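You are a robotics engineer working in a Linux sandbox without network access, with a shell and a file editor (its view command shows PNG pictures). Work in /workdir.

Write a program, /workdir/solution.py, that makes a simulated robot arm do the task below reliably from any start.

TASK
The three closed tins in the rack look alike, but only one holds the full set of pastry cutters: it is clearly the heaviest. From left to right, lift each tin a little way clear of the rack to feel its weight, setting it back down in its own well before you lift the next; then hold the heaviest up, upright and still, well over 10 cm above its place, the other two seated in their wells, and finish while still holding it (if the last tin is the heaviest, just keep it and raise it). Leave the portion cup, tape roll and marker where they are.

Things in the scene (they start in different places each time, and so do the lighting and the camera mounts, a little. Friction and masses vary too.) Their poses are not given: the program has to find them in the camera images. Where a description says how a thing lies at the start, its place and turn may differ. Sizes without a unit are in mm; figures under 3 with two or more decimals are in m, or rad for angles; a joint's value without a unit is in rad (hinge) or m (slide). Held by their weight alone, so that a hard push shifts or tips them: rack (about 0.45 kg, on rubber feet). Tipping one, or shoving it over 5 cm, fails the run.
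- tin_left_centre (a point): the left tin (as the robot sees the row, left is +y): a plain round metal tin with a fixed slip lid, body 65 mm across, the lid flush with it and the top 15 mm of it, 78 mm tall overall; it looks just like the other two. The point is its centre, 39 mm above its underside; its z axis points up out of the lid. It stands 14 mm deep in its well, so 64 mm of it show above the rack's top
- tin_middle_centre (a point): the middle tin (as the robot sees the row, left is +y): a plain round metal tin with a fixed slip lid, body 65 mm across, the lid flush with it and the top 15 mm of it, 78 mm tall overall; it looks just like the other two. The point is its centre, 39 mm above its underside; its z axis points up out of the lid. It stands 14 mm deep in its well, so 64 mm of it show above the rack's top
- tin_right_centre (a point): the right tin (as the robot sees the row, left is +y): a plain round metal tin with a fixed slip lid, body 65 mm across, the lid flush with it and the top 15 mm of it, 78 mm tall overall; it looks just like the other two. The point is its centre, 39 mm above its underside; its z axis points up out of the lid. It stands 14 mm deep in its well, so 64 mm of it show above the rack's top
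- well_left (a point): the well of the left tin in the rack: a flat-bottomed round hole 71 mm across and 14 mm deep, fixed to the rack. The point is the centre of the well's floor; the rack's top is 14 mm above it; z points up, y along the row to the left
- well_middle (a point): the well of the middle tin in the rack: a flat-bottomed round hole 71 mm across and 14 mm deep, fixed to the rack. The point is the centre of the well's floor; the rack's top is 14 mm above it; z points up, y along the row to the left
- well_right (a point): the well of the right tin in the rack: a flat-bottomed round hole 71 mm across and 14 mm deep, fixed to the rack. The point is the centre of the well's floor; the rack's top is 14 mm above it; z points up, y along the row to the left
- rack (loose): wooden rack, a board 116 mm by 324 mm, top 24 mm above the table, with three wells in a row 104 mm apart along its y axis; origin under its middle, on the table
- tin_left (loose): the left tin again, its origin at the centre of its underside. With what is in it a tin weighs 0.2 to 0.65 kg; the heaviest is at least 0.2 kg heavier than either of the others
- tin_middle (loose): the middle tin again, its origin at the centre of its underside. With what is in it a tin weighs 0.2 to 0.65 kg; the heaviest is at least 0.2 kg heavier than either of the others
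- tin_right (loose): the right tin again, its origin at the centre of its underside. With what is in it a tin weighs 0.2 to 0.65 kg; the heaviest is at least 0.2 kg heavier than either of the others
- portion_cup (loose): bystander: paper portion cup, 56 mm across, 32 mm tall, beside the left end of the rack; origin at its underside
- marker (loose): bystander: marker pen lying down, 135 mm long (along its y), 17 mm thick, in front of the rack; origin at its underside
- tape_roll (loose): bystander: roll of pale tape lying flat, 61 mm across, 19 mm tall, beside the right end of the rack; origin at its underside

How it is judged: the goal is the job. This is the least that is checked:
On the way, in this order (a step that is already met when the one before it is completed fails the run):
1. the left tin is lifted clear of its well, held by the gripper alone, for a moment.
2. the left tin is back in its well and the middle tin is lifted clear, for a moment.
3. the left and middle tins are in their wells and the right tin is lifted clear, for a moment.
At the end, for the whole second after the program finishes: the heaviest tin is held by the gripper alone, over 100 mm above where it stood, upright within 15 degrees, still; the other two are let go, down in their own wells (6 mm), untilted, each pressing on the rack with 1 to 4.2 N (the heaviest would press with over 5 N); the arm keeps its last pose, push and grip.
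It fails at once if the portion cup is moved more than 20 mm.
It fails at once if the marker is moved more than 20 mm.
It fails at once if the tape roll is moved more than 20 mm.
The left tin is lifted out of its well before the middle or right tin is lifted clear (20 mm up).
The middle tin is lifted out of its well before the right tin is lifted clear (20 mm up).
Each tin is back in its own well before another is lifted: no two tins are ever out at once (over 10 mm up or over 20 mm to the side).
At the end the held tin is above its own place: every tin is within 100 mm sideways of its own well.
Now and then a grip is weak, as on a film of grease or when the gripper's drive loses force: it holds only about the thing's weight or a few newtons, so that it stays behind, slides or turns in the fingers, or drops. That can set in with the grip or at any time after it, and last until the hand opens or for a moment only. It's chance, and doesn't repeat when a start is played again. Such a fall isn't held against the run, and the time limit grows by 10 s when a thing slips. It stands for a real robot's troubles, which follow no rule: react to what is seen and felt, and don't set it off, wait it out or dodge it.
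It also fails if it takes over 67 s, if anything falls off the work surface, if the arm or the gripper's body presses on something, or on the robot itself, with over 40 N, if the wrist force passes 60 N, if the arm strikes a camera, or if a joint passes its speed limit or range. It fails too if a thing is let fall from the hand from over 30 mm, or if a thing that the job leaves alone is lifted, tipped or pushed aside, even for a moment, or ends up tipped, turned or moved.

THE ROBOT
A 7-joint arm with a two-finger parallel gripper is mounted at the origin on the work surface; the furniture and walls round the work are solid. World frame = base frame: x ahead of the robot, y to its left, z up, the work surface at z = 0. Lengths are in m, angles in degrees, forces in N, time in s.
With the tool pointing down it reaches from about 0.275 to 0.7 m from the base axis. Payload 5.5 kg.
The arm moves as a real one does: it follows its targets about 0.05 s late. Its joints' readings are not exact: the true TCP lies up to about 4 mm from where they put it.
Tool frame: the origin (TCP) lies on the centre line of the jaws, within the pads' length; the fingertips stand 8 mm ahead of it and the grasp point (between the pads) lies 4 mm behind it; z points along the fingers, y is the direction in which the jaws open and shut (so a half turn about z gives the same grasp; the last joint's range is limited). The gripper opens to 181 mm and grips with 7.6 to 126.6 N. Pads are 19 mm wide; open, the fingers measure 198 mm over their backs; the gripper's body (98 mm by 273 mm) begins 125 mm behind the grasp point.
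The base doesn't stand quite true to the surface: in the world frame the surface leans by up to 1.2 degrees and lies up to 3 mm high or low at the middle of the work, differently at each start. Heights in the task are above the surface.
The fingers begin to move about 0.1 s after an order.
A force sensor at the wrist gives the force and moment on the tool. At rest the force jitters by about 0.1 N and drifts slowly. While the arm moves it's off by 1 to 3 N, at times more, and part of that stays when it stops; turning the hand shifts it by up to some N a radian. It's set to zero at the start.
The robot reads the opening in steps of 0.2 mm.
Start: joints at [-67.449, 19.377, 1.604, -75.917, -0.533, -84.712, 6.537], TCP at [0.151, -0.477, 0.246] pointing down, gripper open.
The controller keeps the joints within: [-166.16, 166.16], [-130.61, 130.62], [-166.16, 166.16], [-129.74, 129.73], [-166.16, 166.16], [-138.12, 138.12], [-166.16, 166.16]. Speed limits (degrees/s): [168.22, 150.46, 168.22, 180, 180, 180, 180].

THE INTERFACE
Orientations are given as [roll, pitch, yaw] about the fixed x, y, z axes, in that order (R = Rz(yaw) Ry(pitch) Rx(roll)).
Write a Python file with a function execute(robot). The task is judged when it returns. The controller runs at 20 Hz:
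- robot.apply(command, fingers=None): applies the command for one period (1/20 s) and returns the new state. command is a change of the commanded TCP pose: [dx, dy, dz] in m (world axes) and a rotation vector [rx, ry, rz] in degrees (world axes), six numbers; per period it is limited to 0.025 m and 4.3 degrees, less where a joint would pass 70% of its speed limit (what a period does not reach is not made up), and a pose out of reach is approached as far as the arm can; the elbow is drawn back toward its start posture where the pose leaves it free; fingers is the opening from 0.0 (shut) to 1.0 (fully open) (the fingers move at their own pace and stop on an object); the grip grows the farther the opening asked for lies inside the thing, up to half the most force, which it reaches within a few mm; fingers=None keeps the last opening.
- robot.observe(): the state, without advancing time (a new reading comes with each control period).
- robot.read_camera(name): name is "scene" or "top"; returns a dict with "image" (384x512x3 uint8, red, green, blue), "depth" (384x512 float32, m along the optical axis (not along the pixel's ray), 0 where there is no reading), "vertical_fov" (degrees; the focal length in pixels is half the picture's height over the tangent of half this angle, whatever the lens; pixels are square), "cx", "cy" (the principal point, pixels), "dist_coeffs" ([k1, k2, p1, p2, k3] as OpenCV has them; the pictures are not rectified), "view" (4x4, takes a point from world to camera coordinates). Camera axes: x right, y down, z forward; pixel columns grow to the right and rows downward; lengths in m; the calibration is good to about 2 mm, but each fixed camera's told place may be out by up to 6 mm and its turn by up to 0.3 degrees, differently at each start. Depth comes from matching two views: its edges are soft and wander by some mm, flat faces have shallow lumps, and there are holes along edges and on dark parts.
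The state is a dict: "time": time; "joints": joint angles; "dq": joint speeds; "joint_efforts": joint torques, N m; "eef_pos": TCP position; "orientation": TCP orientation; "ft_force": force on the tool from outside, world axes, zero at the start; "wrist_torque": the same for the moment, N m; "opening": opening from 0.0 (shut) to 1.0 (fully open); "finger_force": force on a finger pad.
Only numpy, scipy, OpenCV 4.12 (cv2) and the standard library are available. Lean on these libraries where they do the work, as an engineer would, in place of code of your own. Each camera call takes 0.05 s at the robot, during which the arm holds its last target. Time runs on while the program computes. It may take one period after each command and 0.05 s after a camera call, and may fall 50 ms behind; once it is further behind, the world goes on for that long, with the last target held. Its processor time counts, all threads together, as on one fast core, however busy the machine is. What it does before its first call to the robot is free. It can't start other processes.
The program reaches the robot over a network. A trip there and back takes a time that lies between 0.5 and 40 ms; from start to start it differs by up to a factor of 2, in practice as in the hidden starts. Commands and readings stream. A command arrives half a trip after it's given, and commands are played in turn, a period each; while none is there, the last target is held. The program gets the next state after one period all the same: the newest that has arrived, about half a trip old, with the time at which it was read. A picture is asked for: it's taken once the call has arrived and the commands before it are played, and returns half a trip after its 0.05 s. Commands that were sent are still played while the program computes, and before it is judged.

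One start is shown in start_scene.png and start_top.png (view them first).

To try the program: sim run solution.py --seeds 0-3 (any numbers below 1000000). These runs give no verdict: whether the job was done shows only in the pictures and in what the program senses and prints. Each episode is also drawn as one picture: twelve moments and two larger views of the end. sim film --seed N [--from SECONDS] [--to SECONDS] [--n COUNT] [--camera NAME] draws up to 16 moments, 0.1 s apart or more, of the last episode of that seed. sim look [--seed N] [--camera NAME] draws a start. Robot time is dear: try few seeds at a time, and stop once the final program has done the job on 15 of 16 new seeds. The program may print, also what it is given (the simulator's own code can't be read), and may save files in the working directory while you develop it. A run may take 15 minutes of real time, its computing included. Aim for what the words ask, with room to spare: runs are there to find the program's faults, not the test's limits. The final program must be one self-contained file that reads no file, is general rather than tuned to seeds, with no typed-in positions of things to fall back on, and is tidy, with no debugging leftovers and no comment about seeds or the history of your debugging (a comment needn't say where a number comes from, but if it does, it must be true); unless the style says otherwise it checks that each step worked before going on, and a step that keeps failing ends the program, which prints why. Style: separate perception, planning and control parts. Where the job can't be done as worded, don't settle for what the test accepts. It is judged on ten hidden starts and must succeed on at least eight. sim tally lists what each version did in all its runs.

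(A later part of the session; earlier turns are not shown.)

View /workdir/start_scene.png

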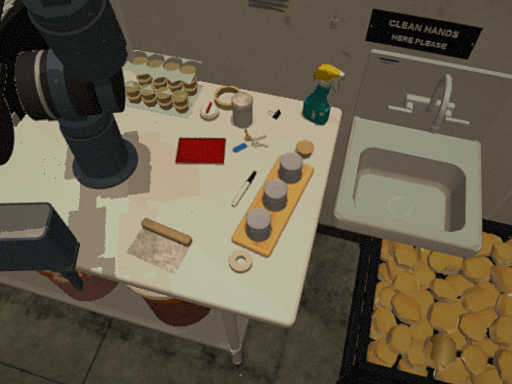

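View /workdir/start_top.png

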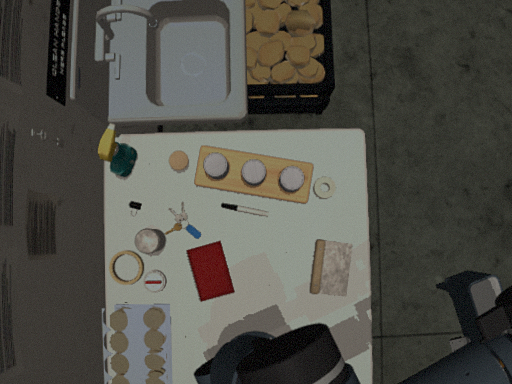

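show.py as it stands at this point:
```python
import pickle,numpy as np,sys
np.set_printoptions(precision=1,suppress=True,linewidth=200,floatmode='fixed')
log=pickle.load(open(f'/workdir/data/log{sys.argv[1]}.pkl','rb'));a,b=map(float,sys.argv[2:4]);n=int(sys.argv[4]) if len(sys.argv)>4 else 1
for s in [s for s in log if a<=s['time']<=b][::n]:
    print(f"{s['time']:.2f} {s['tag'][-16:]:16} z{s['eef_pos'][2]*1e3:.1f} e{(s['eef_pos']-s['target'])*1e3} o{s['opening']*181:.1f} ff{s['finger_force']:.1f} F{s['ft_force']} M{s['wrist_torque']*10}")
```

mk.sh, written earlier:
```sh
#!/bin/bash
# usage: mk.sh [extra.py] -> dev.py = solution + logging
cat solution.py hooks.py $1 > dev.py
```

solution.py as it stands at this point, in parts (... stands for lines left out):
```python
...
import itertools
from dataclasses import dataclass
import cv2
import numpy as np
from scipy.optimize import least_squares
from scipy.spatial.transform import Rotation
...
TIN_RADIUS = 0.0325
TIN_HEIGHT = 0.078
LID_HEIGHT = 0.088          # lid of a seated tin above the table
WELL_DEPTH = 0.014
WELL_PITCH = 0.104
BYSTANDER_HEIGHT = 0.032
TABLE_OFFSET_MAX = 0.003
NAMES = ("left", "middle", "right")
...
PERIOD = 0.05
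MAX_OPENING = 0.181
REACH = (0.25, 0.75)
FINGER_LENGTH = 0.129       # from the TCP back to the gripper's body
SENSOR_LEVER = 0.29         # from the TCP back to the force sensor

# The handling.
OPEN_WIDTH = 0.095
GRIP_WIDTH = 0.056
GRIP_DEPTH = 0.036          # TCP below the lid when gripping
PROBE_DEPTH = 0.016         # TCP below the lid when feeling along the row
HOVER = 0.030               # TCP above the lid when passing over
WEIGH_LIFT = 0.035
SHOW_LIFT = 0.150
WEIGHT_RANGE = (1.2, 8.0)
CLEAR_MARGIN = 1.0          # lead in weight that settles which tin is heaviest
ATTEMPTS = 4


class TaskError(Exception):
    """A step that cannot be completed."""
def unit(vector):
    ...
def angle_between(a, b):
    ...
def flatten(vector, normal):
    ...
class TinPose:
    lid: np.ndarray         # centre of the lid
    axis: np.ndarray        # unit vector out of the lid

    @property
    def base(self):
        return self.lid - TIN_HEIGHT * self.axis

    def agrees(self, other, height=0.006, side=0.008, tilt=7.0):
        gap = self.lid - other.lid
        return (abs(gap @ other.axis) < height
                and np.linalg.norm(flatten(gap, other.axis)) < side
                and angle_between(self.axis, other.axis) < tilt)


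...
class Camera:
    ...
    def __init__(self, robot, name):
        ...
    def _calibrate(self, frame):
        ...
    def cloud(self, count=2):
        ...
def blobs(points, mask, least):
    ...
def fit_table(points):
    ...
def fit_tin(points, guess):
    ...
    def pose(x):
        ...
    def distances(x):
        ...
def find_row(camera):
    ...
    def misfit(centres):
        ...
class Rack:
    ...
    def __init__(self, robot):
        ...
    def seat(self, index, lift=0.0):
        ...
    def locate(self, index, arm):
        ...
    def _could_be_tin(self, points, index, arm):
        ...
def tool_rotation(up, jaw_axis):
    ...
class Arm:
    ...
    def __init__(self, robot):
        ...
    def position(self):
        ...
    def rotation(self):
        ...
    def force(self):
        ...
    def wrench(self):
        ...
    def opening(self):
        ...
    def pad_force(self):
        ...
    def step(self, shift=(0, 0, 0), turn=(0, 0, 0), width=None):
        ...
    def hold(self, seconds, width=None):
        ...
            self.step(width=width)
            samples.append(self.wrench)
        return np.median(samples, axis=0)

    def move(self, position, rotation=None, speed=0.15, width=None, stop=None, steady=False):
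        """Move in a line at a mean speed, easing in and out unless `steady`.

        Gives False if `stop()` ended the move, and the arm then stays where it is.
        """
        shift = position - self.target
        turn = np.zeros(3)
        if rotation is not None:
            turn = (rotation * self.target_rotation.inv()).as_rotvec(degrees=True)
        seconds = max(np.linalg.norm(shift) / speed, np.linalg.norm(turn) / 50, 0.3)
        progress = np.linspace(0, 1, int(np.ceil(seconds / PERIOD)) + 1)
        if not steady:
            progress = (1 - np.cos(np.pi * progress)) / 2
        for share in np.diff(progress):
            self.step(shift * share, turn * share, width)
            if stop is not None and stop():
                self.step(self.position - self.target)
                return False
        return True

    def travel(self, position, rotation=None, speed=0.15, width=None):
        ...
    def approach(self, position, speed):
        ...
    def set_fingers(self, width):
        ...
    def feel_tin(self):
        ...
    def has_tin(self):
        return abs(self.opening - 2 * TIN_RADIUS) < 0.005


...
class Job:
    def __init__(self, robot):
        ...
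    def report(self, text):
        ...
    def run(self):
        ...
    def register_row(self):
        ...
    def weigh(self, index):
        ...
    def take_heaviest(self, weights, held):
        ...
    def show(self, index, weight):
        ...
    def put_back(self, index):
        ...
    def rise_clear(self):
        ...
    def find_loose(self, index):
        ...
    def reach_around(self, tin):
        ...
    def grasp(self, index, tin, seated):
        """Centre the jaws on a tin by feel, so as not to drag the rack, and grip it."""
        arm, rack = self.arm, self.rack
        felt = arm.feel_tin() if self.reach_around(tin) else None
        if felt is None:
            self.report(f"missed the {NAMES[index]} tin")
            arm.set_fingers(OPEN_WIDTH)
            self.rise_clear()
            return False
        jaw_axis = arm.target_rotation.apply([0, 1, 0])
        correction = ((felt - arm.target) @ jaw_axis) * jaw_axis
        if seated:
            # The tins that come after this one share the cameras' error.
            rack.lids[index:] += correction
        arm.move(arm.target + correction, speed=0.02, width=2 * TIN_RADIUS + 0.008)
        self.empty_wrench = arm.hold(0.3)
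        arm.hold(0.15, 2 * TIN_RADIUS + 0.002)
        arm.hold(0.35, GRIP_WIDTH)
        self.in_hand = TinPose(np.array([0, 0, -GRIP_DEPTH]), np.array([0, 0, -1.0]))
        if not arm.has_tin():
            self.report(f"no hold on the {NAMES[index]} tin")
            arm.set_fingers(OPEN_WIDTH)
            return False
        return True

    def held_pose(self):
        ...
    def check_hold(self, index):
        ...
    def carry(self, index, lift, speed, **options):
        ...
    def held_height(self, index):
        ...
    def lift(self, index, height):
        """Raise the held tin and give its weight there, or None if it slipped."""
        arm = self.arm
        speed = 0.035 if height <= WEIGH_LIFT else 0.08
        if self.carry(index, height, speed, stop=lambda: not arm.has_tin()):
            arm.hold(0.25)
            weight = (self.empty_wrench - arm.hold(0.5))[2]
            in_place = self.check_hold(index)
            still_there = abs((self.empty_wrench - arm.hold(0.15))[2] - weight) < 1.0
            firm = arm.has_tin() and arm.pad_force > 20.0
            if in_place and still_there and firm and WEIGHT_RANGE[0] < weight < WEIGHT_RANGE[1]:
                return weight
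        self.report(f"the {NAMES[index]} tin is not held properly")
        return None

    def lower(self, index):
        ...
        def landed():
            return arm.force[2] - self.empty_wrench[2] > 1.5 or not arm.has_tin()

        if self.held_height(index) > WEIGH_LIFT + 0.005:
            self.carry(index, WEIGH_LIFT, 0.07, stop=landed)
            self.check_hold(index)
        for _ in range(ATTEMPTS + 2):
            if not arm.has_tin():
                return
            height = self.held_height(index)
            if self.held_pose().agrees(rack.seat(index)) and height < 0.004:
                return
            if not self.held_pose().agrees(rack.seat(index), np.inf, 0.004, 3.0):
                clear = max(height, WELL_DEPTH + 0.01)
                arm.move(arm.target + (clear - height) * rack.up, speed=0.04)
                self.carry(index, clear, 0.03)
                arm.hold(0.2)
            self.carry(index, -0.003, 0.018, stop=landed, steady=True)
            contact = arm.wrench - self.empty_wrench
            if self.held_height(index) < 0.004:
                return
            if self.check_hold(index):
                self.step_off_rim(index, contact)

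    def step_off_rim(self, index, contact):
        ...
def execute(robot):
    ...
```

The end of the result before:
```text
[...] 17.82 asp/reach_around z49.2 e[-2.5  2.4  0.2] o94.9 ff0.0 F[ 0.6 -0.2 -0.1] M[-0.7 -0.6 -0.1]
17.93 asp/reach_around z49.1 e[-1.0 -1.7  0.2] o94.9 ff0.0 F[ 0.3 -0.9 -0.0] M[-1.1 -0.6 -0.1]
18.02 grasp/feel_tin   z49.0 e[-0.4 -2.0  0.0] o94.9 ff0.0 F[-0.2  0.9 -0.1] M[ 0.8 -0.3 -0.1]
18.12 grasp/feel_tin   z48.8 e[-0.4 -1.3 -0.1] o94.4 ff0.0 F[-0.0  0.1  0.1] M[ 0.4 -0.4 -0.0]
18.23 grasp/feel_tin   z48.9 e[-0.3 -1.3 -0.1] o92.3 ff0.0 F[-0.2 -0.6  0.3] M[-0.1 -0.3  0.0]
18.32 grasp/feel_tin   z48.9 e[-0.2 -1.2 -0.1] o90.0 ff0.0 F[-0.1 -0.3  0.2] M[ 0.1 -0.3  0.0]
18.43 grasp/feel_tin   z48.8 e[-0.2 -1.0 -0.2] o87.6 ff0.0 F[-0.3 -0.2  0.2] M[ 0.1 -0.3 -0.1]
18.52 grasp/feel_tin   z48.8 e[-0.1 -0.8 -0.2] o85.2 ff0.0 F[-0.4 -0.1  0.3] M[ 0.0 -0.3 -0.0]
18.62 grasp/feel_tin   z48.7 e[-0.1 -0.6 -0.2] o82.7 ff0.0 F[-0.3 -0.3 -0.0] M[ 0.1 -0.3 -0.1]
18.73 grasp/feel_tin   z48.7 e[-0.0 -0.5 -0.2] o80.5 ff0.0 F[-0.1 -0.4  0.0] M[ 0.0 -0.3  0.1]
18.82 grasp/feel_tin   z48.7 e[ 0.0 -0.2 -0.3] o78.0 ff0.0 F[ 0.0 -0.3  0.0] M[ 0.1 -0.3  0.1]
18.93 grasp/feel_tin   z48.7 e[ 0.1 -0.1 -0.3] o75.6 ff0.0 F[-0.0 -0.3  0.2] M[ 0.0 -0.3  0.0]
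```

```bash
cd /workdir; python - <<'E'
s=open('solution.py').read()
def rep(a,b):
    global s
    assert s.count(a)==1,a
    s=s.replace(a,b)
rep("GRIP_WIDTH = 0.056","GRIP_WIDTH = 0.055")
rep("return abs(self.opening - 2 * TIN_RADIUS) < 0.005","return abs(self.opening - 2 * TIN_RADIUS) < 0.006")
rep("side=0.008, tilt=7.0","side=0.008, tilt=9.0")
rep("""        Gives False if `stop()` ended the move, and the arm then stays where it is.""",
"""        Gives False if `stop()` ended the move; the arm then backs off a little to ease the contact.""")
rep("self.step(self.position - self.target)","self.step(self.position - self.target - BACK_OFF * shift / max(np.linalg.norm(shift), 1e-9))")
rep("WEIGHT_RANGE =","BACK_OFF = 0.001\nLANDING_SPEED = 0.009       # the arm is stiff: contact force grows with speed\nWEIGHT_RANGE =")
rep("""        self.in_hand = TinPose(np.array([0, 0, -GRIP_DEPTH]), np.array([0, 0, -1.0]))
""","""        depth = (tin.lid - arm.position) @ tin.axis
        self.in_hand = TinPose(np.array([0, 0, -depth]), np.array([0, 0, -1.0]))
""")
rep("speed = 0.035 if","speed = 0.03 if")
rep("""            if not self.held_pose().agrees(rack.seat(index), np.inf, 0.004, 3.0):
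                clear = max(height, WELL_DEPTH + 0.01)
                arm.move(arm.target + (clear - height) * rack.up, speed=0.04)
                self.carry(index, clear, 0.03)
                arm.hold(0.2)
            self.carry(index, -0.003, 0.018, stop=landed, steady=True)
            contact = arm.wrench - self.empty_wrench
            if self.held_height(index) < 0.004:
                return
""","""            if not self.held_pose().agrees(rack.seat(index), np.inf, 0.004, 3.0):
                clear = max(height, WELL_DEPTH + 0.01)
                arm.move(arm.target + (clear - height) * rack.up, speed=0.04)
                self.carry(index, clear, 0.03)
                arm.hold(0.2)
            above_rim = WELL_DEPTH + 0.004
            if self.held_height(index) < above_rim or self.carry(index, above_rim, 0.022, stop=landed):
                self.carry(index, 0.0, LANDING_SPEED, stop=landed, steady=True)
            contact = arm.wrench - self.empty_wrench
            if self.held_height(index) < 0.004:
                return
""")
open('solution.py','w').write(s)
E
./mk.sh; sim run dev.py --seeds 2-5
```

```text
seed 2: ran (45.95 s, 0.25 s of it while the program computed)
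  peaks (forces smoothed over 0.04 s; joint_speed as a share of its limit): {'wrist_N': 22.13, 'joint_speed': 0.46}
  printed:
         felt [-0.  -4.4  0.3]
         felt [ 0.8 -0.4  0.4]
         14.0 loc0 seat [-0.5 -0.5 36.4] hand [-1.5  0.1 -0.3] tilt 2.5 open 64.4
     14.4 s  the left tin weighs 2.23 N
         17.6 loc0 seat [-2.9 -2.8 -0.3] hand [-2.8 -2.5 -1. ] tilt 2.7 open 92.8
         felt [ 0.9 -0.9  0.7]
         23.3 loc1 seat [ 3.4 -0.4 34.8] hand [ 3.2  0.4 -1.5] tilt 1.0 open 64.6
     23.6 s  the middle tin weighs 5.63 N
         26.8 loc1 seat [ 2.2  1.  -0.5] hand [ 2.3  1.2 -1.5] tilt 2.9 open 92.8
         felt [1.8 0.4 0.3]
         32.5 loc2 seat [ 6.  -3.9 36.4] hand [ 5.8 -3.  -0.2] tilt 4.3 open 64.3
     32.8 s  the right tin weighs 2.94 N
         36.0 loc2 seat [ 1.  -0.8  1.5] hand [ 1.1 -0.5  0.2] tilt 1.3 open 92.8
         felt [-0.6 -0.8  0.5]
         41.7 loc1 seat [ 3.4 -0.5 34.7] hand [ 3.4  0.4 -1.5] tilt 2.5 open 64.6
     42.1 s  the middle tin weighs 5.82 N
         44.3 loc1 seat [  6.5  -2.2 151.5] hand [6.5 0.5 0.3] tilt 2.6 open 64.6
     44.6 s  holding up the middle tin, the heaviest
    log 1
seed 3: ran (56.26 s)
  peaks (forces smoothed over 0.04 s; joint_speed as a share of its limit): {'wrist_N': 48.08, 'joint_speed': 0.44}
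  printed:
         felt [0.6 1.9 0.4]
         felt [ 3.8 -0.1  0.5]
         14.3 loc0 seat [ 4.4 -0.1 37. ] hand [3.7 0.1 0.4] tilt 1.3 open 64.4
     14.7 s  the left tin weighs 5.66 N
         17.9 loc0 seat [ 1.4 -2.1 -0.1] hand [ 1.5 -1.7 -0.5] tilt 5.1 open 92.8
         felt [-0.9  0.8 -0.3]
         23.5 loc1 seat [ 0.5 -2.2 35.3] hand [ 0.9 -1.9 -0.9] tilt 0.3 open 63.4
     23.9 s  the middle tin weighs 2.15 N
         27.1 loc1 seat [-0.6 -0.3  0.4] hand [-0.4  0.2 -0.4] tilt 2.6 open 92.6
         felt [-2.5 -0.6  0.5]
         32.6 loc2 seat [-1.4 -2.  31.1] hand [-0.9 -1.6 -5.2] tilt 2.3 open 63.2
     32.9 s  the right tin weighs 3.34 N
         35.4 loc2 seat [-0.3 -0.5 -0.1] hand [-0.2  0.1 -5.8] tilt 0.2 open 63.2
     35.4 s  the right tin met the rim
         36.9 loc2 seat [ 0.6 -0.1 -0.1] hand [-0.1  0.6 -5.5] tilt 2.3 open 63.2
     36.9 s  the right tin met the rim
         38.5 loc2 seat [ 0.3 -0.6 -0.2] hand [-0.   0.  -5.5] tilt 0.8 open 63.2
     38.5 s  the right tin met the rim
         40.0 loc2 seat [-0.6 -1.7 -0.2] hand [-0.8 -0.9 -5.5] tilt 0.3 open 63.2
     40.0 s  the right tin met the rim
         41.5 loc2 seat [ 0.3 -2.2 -0.6] hand [ 0.  -1.5 -5.9] tilt 0.6 open 63.2
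     41.5 s  the right tin met the rim
         43.1 loc2 seat [ 0.3 -1.9  0.2] hand [-0.1 -1.2 -5.1] tilt 0.3 open 63.2
     43.1 s  the right tin met the rim
         44.1 loc2 seat [ 0.2 -2.  -0.1] hand [ 0.6 -1.9 -9.6] tilt 1.1 open 92.5
         felt [-4.  -0.8 -0.5]
         52.0 loc0 seat [-2.7  1.  36.3] hand [-2.   1.2  0.2] tilt 1.0 open 64.6
     52.4 s  the left tin weighs 6.26 N
         54.6 loc0 seat [ -4.4   1.8 152.2] hand [-1.9  2.3  1.1] tilt 2.1 open 64.6
     54.9 s  holding up the left tin, the heaviest
    log 4
seed 4: ran (46.69 s, 0.32 s of it while the program computed)
  peaks (forces smoothed over 0.04 s; joint_speed as a share of its limit): {'wrist_N': 35.46, 'joint_speed': 0.44}
  printed:
         felt [0.9 0.7 0.4]
         felt [ 5.8 -1.5  0.3]
         13.8 loc0 seat [ 4.3  0.6 36.7] hand [2.4 0.6 0. ] tilt 0.6 open 63.9
     14.2 s  the left tin weighs 5.66 N
         17.4 loc0 seat [ 0.2 -0.2  1. ] hand [0.2 0.1 0.5] tilt 3.4 open 92.6
         felt [ 1.  -0.3  0.3]
         23.0 loc1 seat [ 0.2 -0.7 35.8] hand [-0.6 -0.6 -0.8] tilt 0.8 open 63.6
     23.4 s  the middle tin weighs 2.54 N
         26.6 loc1 seat [-1.4  0.  -0. ] hand [-1.2  0.4 -1.2] tilt 1.3 open 92.6
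         felt [-0.   0.1  0.2]
         32.4 loc2 seat [ 4.9 -2.  35.8] hand [ 4.1 -1.8  0.2] tilt 2.8 open 64.1
     32.8 s  the right tin weighs 2.91 N
         35.9 loc2 seat [ 1.9 -1.8  0.5] hand [ 2.  -1.4  0.1] tilt 2.4 open 92.8
         felt [ 0.1 -0.4  0.7]
         42.5 loc0 seat [ 3.1 -0.6 35.5] hand [ 2.6 -0.9 -0.5] tilt 1.2 open 63.9
     42.8 s  the left tin weighs 5.56 N
         45.0 loc0 seat [  7.7  -0.6 151.9] hand [ 4.9 -1.1  0.9] tilt 1.9 open 63.9
     45.4 s  holding up the left tin, the heaviest
    log 3
seed 5: ran (46.18 s, 0.18 s of it while the program computed)
  peaks (forces smoothed over 0.04 s; joint_speed as a share of its limit): {'wrist_N': 19.99, 'joint_speed': 0.45}
  printed:
         felt [0.9 1.6 0.5]
         felt [ 1.4 -0.5  0.4]
         14.4 loc0 seat [ 2.5  1.2 37.2] hand [1.2 1.9 0.1] tilt 3.9 open 64.6
     14.8 s  the left tin weighs 2.94 N
         17.9 loc0 seat [-0.5  1.   0.2] hand [-0.5  1.5 -0.9] tilt 3.2 open 92.8
         felt [-1.7 -0.1  0.4]
         23.6 loc1 seat [ 0.2 -1.9 35.8] hand [-0.2 -1.  -0.3] tilt 2.1 open 64.3
     23.9 s  the middle tin weighs 5.78 N
         27.1 loc1 seat [-2.3 -1.  -0.1] hand [-2.1 -0.6 -0.9] tilt 1.8 open 92.8
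         felt [-0.1  0.   0.2]
         32.8 loc2 seat [ 0.4 -1.4 36.4] hand [-0.  -0.4 -0.1] tilt 1.7 open 64.6
     33.1 s  the right tin weighs 3.09 N
         36.3 loc2 seat [-2.   0.5  0.4] hand [-1.8  1.  -0.7] tilt 1.7 open 92.8
         felt [ 0.1 -0.3  0.3]
         42.0 loc1 seat [-1.6 -1.  36.4] hand [-1.8 -0.2 -0.1] tilt 1.6 open 64.3
     42.3 s  the middle tin weighs 5.42 N
         44.5 loc1 seat [  0.5  -3.5 152.3] hand [-0.5 -0.8  0.8] tilt 2.3 open 64.3
     44.8 s  holding up the middle tin, the heaviest
    log 2
seed 2 drawn, picture: /workdir/pics/film_14_2.png
seed 3 drawn, picture: /workdir/pics/film_14_3.png
seed 4 drawn, picture: /workdir/pics/film_14_4.png
seed 5 drawn, picture: /workdir/pics/film_14_5.png
4 run
```

```bash
cd /workdir; python show.py 4 29.8 37.2 1; python - <<'E'
import pickle,numpy as np
for k in range(1,5):
    log=pickle.load(open(f'data/log{k}.pkl','rb'))
    print(k,[(round(s['time'],2),s['tag'],round(s['ft_force'][2])) for s in log if abs(s['ft_force'][2])>14])
E
```

```text
29.82 grasp            z50.5 e[1.1 0.4 1.3] o73.3 ff0.0 F[ 0.1 -0.0 -0.5] M[0.2 0.3 0.0]
29.87 grasp            z50.3 e[-0.2  0.6  1.2] o73.1 ff0.0 F[-0.1 -0.1 -0.2] M[ 0.1  0.7 -0.0]
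29.92 grasp            z50.3 e[-0.5  0.7  1.1] o73.0 ff0.0 F[ 0.3 -0.4 -0.1] M[0.0 0.6 0.0]
29.97 grasp            z50.3 e[-0.1  0.6  1.1] o73.0 ff0.0 F[ 0.4 -0.5  0.0] M[0.1 0.1 0.0]
30.02 grasp            z50.3 e[0.1 0.5 1.1] o73.0 ff0.0 F[ 0.4 -0.3 -0.0] M[0.1 0.2 0.0]
30.07 grasp            z50.3 e[0.3 0.5 1.1] o73.0 ff0.0 F[ 0.3 -0.3  0.0] M[0.0 0.3 0.0]
30.12 grasp            z50.3 e[0.5 0.5 1.1] o73.0 ff0.0 F[ 0.4 -0.3  0.0] M[0.0 0.3 0.0]
30.17 grasp            z50.3 e[0.6 0.5 1.1] o73.0 ff0.0 F[ 0.4 -0.4  0.1] M[ 0.0  0.2 -0.0]
30.22 grasp            z50.3 e[0.7 0.5 1.1] o73.0 ff0.0 F[ 0.2 -0.4 -0.0] M[0.0 0.3 0.1]
30.27 grasp            z50.3 e[0.8 0.5 1.1] o72.8 ff0.0 F[ 0.2 -0.4 -0.1] M[-0.0  0.2  0.0]
30.32 grasp            z50.2 e[0.7 0.5 1.0] o69.1 ff0.0 F[ 0.4 -0.8 -0.1] M[0.1 0.0 0.0]
30.37 grasp            z50.0 e[0.6 0.5 0.8] o67.7 ff1.3 F[ 2.3 -0.2  1.7] M[ 0.5 -6.9  0.0]
30.42 grasp            z50.0 e[0.8 0.5 0.8] o67.0 ff1.6 F[ 4.3 -0.1  2.0] M[  1.4 -10.5   0.0]
30.47 grasp            z50.0 e[0.9 0.5 0.8] o64.6 ff63.3 F[ 1.8 -0.2  4.2] M[ 1.1 -5.8 -0.2]
30.52 grasp            z50.0 e[0.8 0.5 0.8] o64.6 ff63.3 F[ 1.7 -0.0  4.3] M[ 1.3 -5.9 -0.3]
30.57 grasp            z50.0 e[0.9 0.5 0.8] o64.6 ff63.3 F[ 1.8 -0.0  4.3] M[ 1.5 -5.9 -0.2]
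30.62 grasp            z50.0 e[0.8 0.5 0.9] o64.6 ff63.3 F[ 1.7 -0.2  4.3] M[ 1.2 -5.7 -0.5]
30.67 lift             z50.1 e[0.9 0.5 0.7] o64.6 ff63.3 F[ 1.6 -0.1  4.4] M[ 1.1 -5.6 -0.6]
30.72 lift             z50.0 e[0.9 0.5 0.2] o64.6 ff63.3 F[ 1.5 -0.1  4.4] M[ 1.0 -5.6 -0.5]
30.77 lift             z50.0 e[ 0.9  0.5 -0.5] o64.6 ff63.3 F[ 1.6 -0.2  4.3] M[ 1.0 -5.6 -0.6]
30.82 lift             z50.0 e[ 0.9  0.5 -1.6] o64.6 ff63.3 F[ 1.7 -0.1  4.2] M[ 1.1 -5.5 -0.5]
30.87 lift             z50.1 e[ 0.9  0.4 -2.8] o64.6 ff63.3 F[2.3 1.5 0.3] M[ 4.9 -5.6  0.4]
30.92 lift             z50.4 e[-0.2  0.3 -4.1] o64.6 ff63.3 F[ 0.9 -0.2 -3.2] M[ 0.5 -0.3  0.1]
30.97 lift             z51.0 e[-1.9  0.2 -5.1] o64.6 ff63.3 F[ 0.1 -0.1 -3.2] M[0.3 0.2 0.1]
31.02 lift             z52.2 e[-3.1 -0.0 -6.0] o64.6 ff63.3 F[ 2.2  0.8 -4.5] M[ 1.5 -6.9  0.0]
31.07 lift             z53.7 e[-4.1 -0.2 -6.5] o64.6 ff63.3 F[ 2.4 -0.0 -5.3] M[ 1.0 -6.4 -0.0]
31.12 lift             z56.2 e[-4.3 -0.5 -6.3] o64.6 ff63.3 F[ 0.9 -0.3 -4.1] M[ 0.7 -2.7 -0.0]
31.17 lift             z59.1 e[-3.8 -0.9 -5.6] o64.6 ff63.3 F[-0.1 -0.7 -3.2] M[0.2 0.4 0.1]
31.22 lift             z62.2 e[-2.9 -1.4 -4.9] o64.6 ff63.3 F[ 0.0  0.1 -3.0] M[ 0.1 -0.0 -0.0]
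31.27 lift             z65.2 e[-2.1 -1.6 -4.2] o64.6 ff63.3 F[ 0.1 -0.2 -3.4] M[-0.2 -0.1  0.0]
31.32 lift             z67.9 e[-1.5 -1.4 -3.9] o64.6 ff63.3 F[ 0.4 -0.7 -3.3] M[-0.1  0.1 -0.1]
31.37 lift             z70.3 e[-1.1 -0.9 -3.6] o64.6 ff63.3 F[ 0.6 -0.1 -3.8] M[0.2 0.0 0.1]
31.42 lift             z72.7 e[-0.7 -0.4 -3.3] o64.6 ff63.3 F[ 0.3 -0.1 -3.1] M[0.1 0.1 0.0]
31.47 lift             z75.0 e[-0.5 -0.2 -3.0] o64.6 ff63.3 F[ 0.4  0.1 -3.5] M[0.3 0.0 0.0]
31.52 lift             z77.0 e[-0.3  0.0 -2.7] o64.6 ff63.3 F[ 0.4  0.3 -3.4] M[0.1 0.1 0.1]
31.57 lift             z79.0 e[-0.2  0.1 -2.3] o64.6 ff63.3 F[ 0.5 -0.4 -2.8] M[0.0 0.2 0.2]
31.62 lift             z80.7 e[-0.1  0.1 -1.9] o64.6 ff63.3 F[ 0.2 -0.3 -3.0] M[-0.1  0.3  0.0]
31.67 lift             z82.2 e[-0.0  0.2 -1.4] o64.6 ff63.3 F[ 0.3 -0.3 -2.9] M[ 0.1  0.1 -0.0]
31.72 lift             z83.4 e[ 0.0  0.3 -0.9] o64.6 ff63.3 F[ 0.5 -0.6 -2.8] M[-0.0  0.1 -0.0]
31.77 lift             z84.4 e[ 0.0  0.2 -0.4] o64.6 ff63.3 F[ 0.5 -0.6 -3.1] M[ 0.4  0.1 -0.0]
31.82 lift             z85.2 e[ 0.1 -0.0  0.2] o64.6 ff63.3 F[ 0.2 -0.4 -3.0] M[-0.1  0.2  0.1]
31.87 lift             z85.5 e[ 0.1 -0.1  0.5] o64.6 ff63.3 F[ 0.2 -0.5 -3.1] M[0.1 0.2 0.0]
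31.92 lift             z85.6 e[ 0.1 -0.1  0.6] o64.6 ff47.3 F[ 0.1 -0.3 -3.3] M[0.4 0.8 0.1]
31.97 lift             z85.6 e[ 0.1 -0.2  0.6] o63.9 ff12.6 F[ 0.3 -0.4 -1.2] M[ 0.1  0.2 -0.6]
32.02 lift             z85.6 e[ 0.1 -0.2  0.6] o63.2 ff63.2 F[ 0.7 -0.3 -2.8] M[-0.1 -0.6  0.0]
32.07 lift             z85.6 e[ 0.1 -0.2  0.6] o63.2 ff63.2 F[ 0.5 -0.2 -3.0] M[-0.0  0.0  0.0]
32.12 lift             z85.5 e[ 0.1 -0.1  0.5] o63.2 ff63.2 F[ 0.4 -0.3 -3.0] M[-0.1  0.0  0.1]
32.17 lift             z85.5 e[ 0.1 -0.1  0.5] o63.2 ff63.2 F[ 0.3 -0.3 -3.1] M[ 0.1  0.1 -0.1]
32.22 lift             z85.6 e[ 0.1 -0.1  0.6] o63.2 ff63.2 F[ 0.1  0.2 -3.3] M[ 0.7  0.3 -0.0]
32.27 lift             z85.6 e[ 0.1 -0.4  0.6] o63.2 ff63.2 F[ 0.3 -0.4 -3.3] M[0.1 0.1 0.1]
32.32 lift             z85.6 e[ 0.2 -0.4  0.6] o63.2 ff63.2 F[ 0.1 -0.3 -3.5] M[0.2 0.2 0.0]
32.37 lift             z85.6 e[ 0.2 -0.4  0.6] o63.2 ff63.2 F[-0.0 -0.4 -3.5] M[0.1 0.3 0.0]
32.42 lift             z85.6 e[ 0.2 -0.4  0.6] o63.2 ff63.2 F[ 0.1 -0.3 -3.3] M[0.2 0.2 0.1]
32.47 lift             z85.5 e[ 0.2 -0.4  0.5] o63.2 ff63.2 F[-0.0 -0.2 -3.4] M[0.2 0.3 0.1]
32.52 lift             z85.5 e[ 0.2 -0.3  0.5] o63.2 ff63.2 F[-0.1 -0.3 -3.4] M[ 0.1  0.3 -0.0]
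32.57 lift             z85.5 e[ 0.2 -0.3  0.5] o63.2 ff63.2 F[-0.1 -0.4 -3.4] M[ 0.1  0.2 -0.0]
32.80 lift             z85.5 e[ 0.2 -0.2  0.5] o63.2 ff63.2 F[-0.2 -0.4 -3.3] M[0.1 0.3 0.1]
32.85 lift             z85.6 e[ 0.2 -0.3  0.5] o63.2 ff63.2 F[-0.1 -0.4 -3.4] M[0.2 0.2 0.0]
32.90 lift             z85.5 e[ 0.2 -0.3  0.5] o63.2 ff63.2 F[ 0.0 -0.5 -3.3] M[0.1 0.3 0.0]
32.95 lower            z85.5 e[ 0.2 -0.3  0.7] o63.2 ff63.2 F[ 0.0 -0.3 -3.3] M[ 0.2  0.3 -0.0]
33.00 lower            z85.6 e[ 0.2 -0.3  1.2] o63.2 ff63.2 F[-0.1 -0.4 -3.3] M[ 0.2  0.3 -0.0]
33.05 lower            z85.5 e[ 0.2 -0.3  1.9] o63.2 ff63.2 F[-0.0 -0.4 -3.3] M[ 0.1  0.3 -0.1]
33.10 lower            z85.5 e[ 0.1 -0.4  3.0] o63.2 ff63.2 F[ 0.0 -0.2 -3.2] M[ 0.5  0.2 -0.0]
33.15 lower            z85.6 e[ 0.2 -0.6  4.4] o63.2 ff63.2 F[ 0.0 -0.5 -3.3] M[-0.1  0.3 -0.0]
33.20 lower            z85.6 e[ 0.9 -0.8  5.8] o63.2 ff63.2 F[-1.0 -0.2 -3.2] M[ 0.3  1.3 -0.1]
33.25 lower            z85.6 e[ 2.7 -1.0  7.4] o63.2 ff63.2 F[ 1.1 -0.2 -2.5] M[-0.0 -0.6 -0.0]
33.30 lower            z84.9 e[ 3.7 -1.1  8.4] o63.2 ff63.2 F[ 1.1 -0.4 -2.1] M[-0.1 -0.8  0.0]
33.35 lower            z83.3 e[ 3.4 -0.9  8.4] o63.2 ff63.2 F[ 0.4 -1.3 -2.2] M[0.0 0.1 0.1]
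33.40 lower            z80.8 e[ 2.6 -0.7  7.5] o63.2 ff63.2 F[ 0.5 -0.9 -2.9] M[ 0.1  0.4 -0.0]
33.45 lower            z78.1 e[ 1.9 -0.5  6.3] o63.2 ff63.2 F[ 0.3 -0.8 -3.2] M[ 0.2  0.6 -0.0]
33.50 lower            z75.4 e[ 1.3 -0.3  4.9] o63.2 ff63.2 F[-0.3 -0.5 -2.9] M[ 0.2  0.5 -0.0]
33.55 lower            z73.0 e[ 0.9 -0.1  3.6] o63.2 ff63.2 F[ 0.5 -0.9 -3.0] M[0.1 0.4 0.1]
33.60 lower            z71.1 e[ 0.6 -0.0  2.4] o63.2 ff63.2 F[ 0.3 -0.3 -3.6] M[0.3 0.4 0.1]
33.65 lower            z69.7 e[0.4 0.0 1.5] o63.2 ff63.2 F[ 0.3  0.2 -3.5] M[ 0.2  0.3 -0.0]
33.70 lower            z68.7 e[0.3 0.1 0.7] o63.2 ff63.2 F[ 0.1  0.2 -3.8] M[ 0.2  0.3 -0.1]
33.75 lower            z68.3 e[0.3 0.1 0.7] o63.2 ff63.2 F[ 0.3 -0.2 -3.6] M[0.1 0.4 0.0]
33.80 lower            z68.1 e[0.3 0.1 1.0] o63.2 ff63.2 F[ 0.2 -0.1 -3.3] M[ 0.1  0.3 -0.1]
33.85 lower            z68.0 e[0.6 0.1 1.3] o63.2 ff63.2 F[ 0.2  0.2 -3.2] M[0.2 0.2 0.0]
33.90 lower            z67.7 e[0.7 0.1 1.5] o63.2 ff63.2 F[ 0.2 -0.0 -3.2] M[0.1 0.1 0.0]
33.95 lower            z67.2 e[0.6 0.1 1.5] o63.2 ff63.2 F[ 0.3 -0.3 -3.4] M[0.1 0.2 0.0]
34.00 lower            z66.7 e[0.6 0.1 1.4] o63.2 ff63.2 F[ 0.4  0.0 -3.0] M[ 0.5  0.2 -0.0]
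34.05 lower            z66.2 e[ 0.4 -0.1  1.3] o63.2 ff63.2 F[ 0.3 -0.2 -3.3] M[0.2 0.2 0.1]
34.10 lower            z65.7 e[ 0.1 -0.6  1.3] o63.2 ff63.2 F[ 0.6 -0.3 -3.3] M[0.0 0.2 0.1]
34.15 lower            z65.2 e[-0.1 -0.9  1.2] o63.2 ff63.2 F[ 0.3 -0.5 -3.2] M[-0.0  0.4  0.0]
34.20 lower            z64.7 e[-0.2 -1.2  1.2] o63.2 ff63.2 F[ 0.5 -0.5 -3.1] M[-0.0  0.3  0.1]
34.25 lower            z64.3 e[-0.2 -1.3  1.2] o63.2 ff63.2 F[ 0.5 -0.1 -3.2] M[ 0.1  0.2 -0.0]
34.30 lower            z63.8 e[-0.2 -1.3  1.2] o63.2 ff63.2 F[ 0.7 -0.3 -3.2] M[0.2 0.2 0.0]
34.35 lower            z63.4 e[-0.2 -1.1  1.2] o63.2 ff63.2 F[ 0.6 -0.0 -3.1] M[ 0.2  0.2 -0.0]
34.40 lower            z62.9 e[-0.1 -0.9  1.2] o63.2 ff63.2 F[ 0.1 -0.1 -3.3] M[ 0.2  0.3 -0.0]
34.45 lower            z62.4 e[-0.1 -0.7  1.2] o63.2 ff63.2 F[ 0.3 -0.1 -3.0] M[0.2 0.2 0.1]
34.50 lower            z62.1 e[ 0.0 -0.6  1.3] o63.2 ff63.2 F[ 0.3  0.0 -3.3] M[0.2 0.3 0.0]
34.55 lower            z61.6 e[-0.0 -0.6  1.2] o63.2 ff63.2 F[ 0.6 -0.2 -3.2] M[0.2 0.1 0.0]
34.60 lower            z61.1 e[-0.0 -0.6  1.2] o63.2 ff63.2 F[ 0.4 -0.1 -3.4] M[0.3 0.2 0.1]
34.65 lower            z60.7 e[-0.0 -0.5  1.2] o63.2 ff63.2 F[ 0.4 -0.1 -3.5] M[0.1 0.3 0.1]
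34.70 lower            z60.2 e[-0.0 -0.5  1.2] o63.2 ff63.2 F[ 0.5 -0.3 -3.3] M[0.2 0.2 0.0]
34.75 lower            z59.8 e[-0.0 -0.5  1.2] o63.2 ff63.2 F[ 0.3 -0.3 -3.2] M[0.1 0.1 0.0]
34.80 lower            z59.3 e[-0.0 -0.6  1.2] o63.2 ff63.2 F[ 0.3 -0.1 -3.2] M[0.3 0.1 0.1]
34.85 lower            z58.9 e[-0.0 -0.5  1.2] o63.2 ff63.2 F[ 0.4 -0.2 -3.2] M[0.0 0.3 0.1]
34.90 lower            z58.4 e[-0.0 -0.5  1.2] o63.2 ff63.2 F[ 0.6 -0.3 -3.1] M[0.2 0.2 0.0]
34.95 lower            z58.0 e[-0.0 -0.5  1.2] o63.2 ff63.2 F[ 0.5 -0.2 -3.2] M[0.2 0.2 0.1]
35.00 lower            z57.5 e[-0.0 -0.5  1.2] o63.2 ff63.2 F[ 0.4 -0.3 -3.4] M[0.1 0.2 0.0]
35.05 lower            z57.1 e[-0.0 -0.5  1.2] o63.2 ff63.2 F[ 0.0 -0.1 -3.4] M[0.1 0.2 0.0]
35.10 lower            z56.6 e[-0.0 -0.6  1.2] o63.2 ff63.2 F[ 0.1 -0.3 -3.0] M[0.2 0.2 0.0]
35.15 lower            z56.2 e[-0.1 -0.6  1.2] o63.2 ff63.2 F[ 0.2 -0.3 -3.0] M[0.1 0.2 0.0]
35.20 lower            z55.7 e[-0.0 -0.6  1.2] o63.2 ff63.2 F[ 0.3 -0.3 -3.3] M[0.1 0.3 0.1]
35.25 lower            z55.3 e[-0.1 -0.6  1.2] o63.2 ff63.2 F[ 0.1 -0.2 -3.4] M[ 0.2  0.2 -0.0]
35.30 lower            z54.9 e[-0.1 -0.6  1.3] o63.2 ff62.9 F[-2.3  1.0  9.2] M[3.8 3.7 0.2]
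35.35 lower            z54.8 e[ 0.0 -0.0 -1.1] o63.2 ff62.9 F[-4.3  2.6 18.2] M[8.7 8.5 0.6]
35.58 wer/step_off_rim z54.8 e[ 0.2 -0.1 -1.3] o63.2 ff62.9 F[-4.3  3.1 17.7] M[10.1  7.9  0.6]
35.63 wer/step_off_rim z54.8 e[ 0.8 -0.3 -1.8] o63.2 ff62.9 F[-4.2  3.1 17.7] M[10.3  8.1  0.6]
35.68 wer/step_off_rim z54.8 e[ 1.6 -0.6 -2.5] o63.2 ff62.9 F[-4.2  3.2 17.8] M[10.3  8.0  0.7]
35.73 wer/step_off_rim z54.8 e[ 2.3 -0.9 -3.2] o63.2 ff62.9 F[-3.8  3.1 17.2] M[10.0  7.4  0.6]
35.78 wer/step_off_rim z54.9 e[ 2.6 -1.0 -3.7] o63.2 ff63.0 F[6.0 1.9 7.0] M[  6.9 -20.4   0.4]
35.83 wer/step_off_rim z55.0 e[ 1.8 -1.1 -3.8] o63.2 ff63.5 F[ 1.9  0.0 -0.3] M[ 0.7 -5.5 -0.0]
35.88 wer/step_off_rim z55.1 e[ 0.6 -1.1 -3.7] o63.2 ff63.0 F[-0.2 -0.4 -3.1] M[-0.2  0.8 -0.0]
35.93 wer/step_off_rim z55.4 e[ 0.1 -0.9 -3.4] o63.2 ff63.0 F[-0.5  0.1 -3.3] M[0.4 0.9 0.0]
35.98 wer/step_off_rim z56.0 e[ 0.1 -0.8 -2.8] o63.2 ff63.0 F[ 0.4 -0.3 -3.0] M[ 0.2 -0.1 -0.0]
36.03 wer/step_off_rim z56.5 e[-0.1 -0.7 -2.2] o63.2 ff63.0 F[ 0.1 -0.0 -3.2] M[ 0.2  0.2 -0.0]
36.08 lower            z57.1 e[-0.2 -0.6 -1.2] o63.2 ff63.0 F[ 0.2  0.0 -3.2] M[0.2 0.2 0.0]
36.13 lower            z57.5 e[-0.1 -0.5 -0.3] o63.2 ff63.0 F[ 0.2 -0.3 -3.0] M[0.1 0.1 0.0]
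36.18 lower            z57.8 e[-0.0 -0.5  0.3] o63.2 ff63.0 F[ 0.0 -0.0 -3.1] M[ 0.2  0.3 -0.0]
36.23 lower            z57.8 e[-0.1 -0.5  0.8] o63.2 ff63.0 F[-0.1 -0.3 -3.4] M[ 0.1  0.4 -0.1]
36.28 lower            z57.8 e[-0.0 -0.4  1.2] o63.2 ff63.0 F[-0.2 -0.3 -3.3] M[ 0.2  0.3 -0.1]
36.33 lower            z57.6 e[-0.4 -0.3  1.4] o63.2 ff63.0 F[ 0.1 -0.1 -3.3] M[ 0.1 -0.1  0.0]
36.38 lower            z57.3 e[-1.0 -0.2  1.6] o63.2 ff63.0 F[ 0.0  0.2 -3.4] M[ 0.2  0.3 -0.0]
36.43 lower            z57.0 e[-1.5 -0.1  1.7] o63.2 ff63.0 F[-1.1  0.1 -3.1] M[0.3 1.7 0.1]
36.48 lower            z56.8 e[-1.1 -0.1  2.0] o63.2 ff63.0 F[ 0.0 -0.4 -3.0] M[0.1 0.2 0.0]
36.53 lower            z56.7 e[-0.5 -0.2  2.3] o63.2 ff63.0 F[ 0.6 -0.3 -3.3] M[ 0.2  0.0 -0.0]
36.58 lower            z56.5 e[-0.1 -0.2  2.6] o63.2 ff63.0 F[ 0.2 -0.4 -3.1] M[0.1 0.1 0.0]
36.63 lower            z56.4 e[ 0.2 -0.3  3.0] o63.2 ff63.0 F[ 0.3 -0.4 -3.0] M[0.1 0.1 0.1]
36.68 lower            z56.3 e[ 0.4 -0.5  3.3] o63.2 ff63.0 F[ 0.1 -0.2 -3.0] M[-0.0  0.2  0.0]
36.73 lower            z56.2 e[ 0.5 -0.7  3.6] o63.2 ff63.0 F[ 0.2 -0.4 -3.2] M[ 0.1  0.3 -0.0]
36.78 lower            z55.9 e[ 0.7 -0.8  3.7] o63.2 ff63.0 F[ 0.2 -0.6 -2.9] M[ 0.1  0.2 -0.1]
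36.83 lower            z55.2 e[ 0.7 -0.6  3.5] o63.2 ff63.0 F[-0.2 -0.2 -2.9] M[ 0.3  0.2 -0.0]
36.88 lower            z54.6 e[ 0.7 -0.7  3.3] o63.2 ff63.0 F[-4.9  1.4 36.5] M[6.7 7.0 0.3]
36.93 lower            z54.5 e[ 0.0 -0.0 -1.1] o63.2 ff63.0 F[-6.0  2.9 50.2] M[10.5  8.8  0.5]
37.17 wer/step_off_rim z54.6 e[ 0.2 -0.1 -1.1] o63.2 ff63.1 F[ 3.5  2.1 25.6] M[  6.8 -16.9  -0.9]
1 [(30.32, 'grasp', 18), (30.37, 'grasp', 22), (30.42, 'grasp', 22), (30.47, 'grasp', 22), (30.52, 'lift', 22), (30.57, 'lift', 22)]
2 [(39.87, 'grasp', 20), (39.92, 'grasp', 19), (39.97, 'grasp', 18), (40.02, 'grasp', 17), (40.07, 'lift', 17), (40.12, 'lift', 16), (40.17, 'lift', 15)]
3 [(11.73, 'grasp', 14), (11.78, 'grasp', 19), (11.83, 'grasp', 23), (11.88, 'lift', 27), (11.93, 'lift', 31), (11.98, 'lift', 33), (12.03, 'lift', 35), (12.08, 'lift', 28)]
4 [(12.32, 'grasp', 15), (12.38, 'grasp', 19), (12.43, 'lift', 23), (12.47, 'lift', 26), (12.53, 'lift', 29), (12.57, 'lift', 31), (12.62, 'lift', 28), (35.35, 'lower', 18), (35.58, 'lower/step_off_rim', 18), (35.63, 'lower/step_off_rim', 18), (35.68, 'lower/step_off_rim', 18), (35.73, 'lower/step_off_rim', 17), (36.88, 'lower', 36), (36.93, 'lower', 50), (37.17, 'lower/step_off_rim', 26), (37.22, 'lower/step_off_rim', 26), (37.27, 'lower/step_off_rim', 26), (37.32, 'lower/step_off_rim', 19), (38.42, 'lower', 44), (38.47, 'lower', 50), (38.71, 'lower/step_off_rim', 44), (38.76, 'lower/step_off_rim', 44), (38.81, 'lower/step_off_rim', 44), (38.86, 'lower/step_off_rim', 21), (39.96, 'lower', 43), (40.01, 'lower', 50), (40.24, 'lower/step_off_rim', 44), (40.29, 'lower/step_off_rim', 44), (40.34, 'lower/step_off_rim', 44), (40.39, 'lower/step_off_rim', 21), (41.49, 'lower', 43), (41.54, 'lower', 50), (41.77, 'lower/step_off_rim', 44), (41.83, 'lower/step_off_rim', 44), (41.88, 'lower/step_off_rim', 44), (41.92, 'lower/step_off_rim', 21), (43.02, 'lower', 44), (43.08, 'lower', 50), (43.31, 'lower/step_off_rim', 44), (43.36, 'lower/step_off_rim',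 44), (43.41, 'lower/step_off_rim', 44), (43.46, 'lower/step_off_rim', 22)]
```

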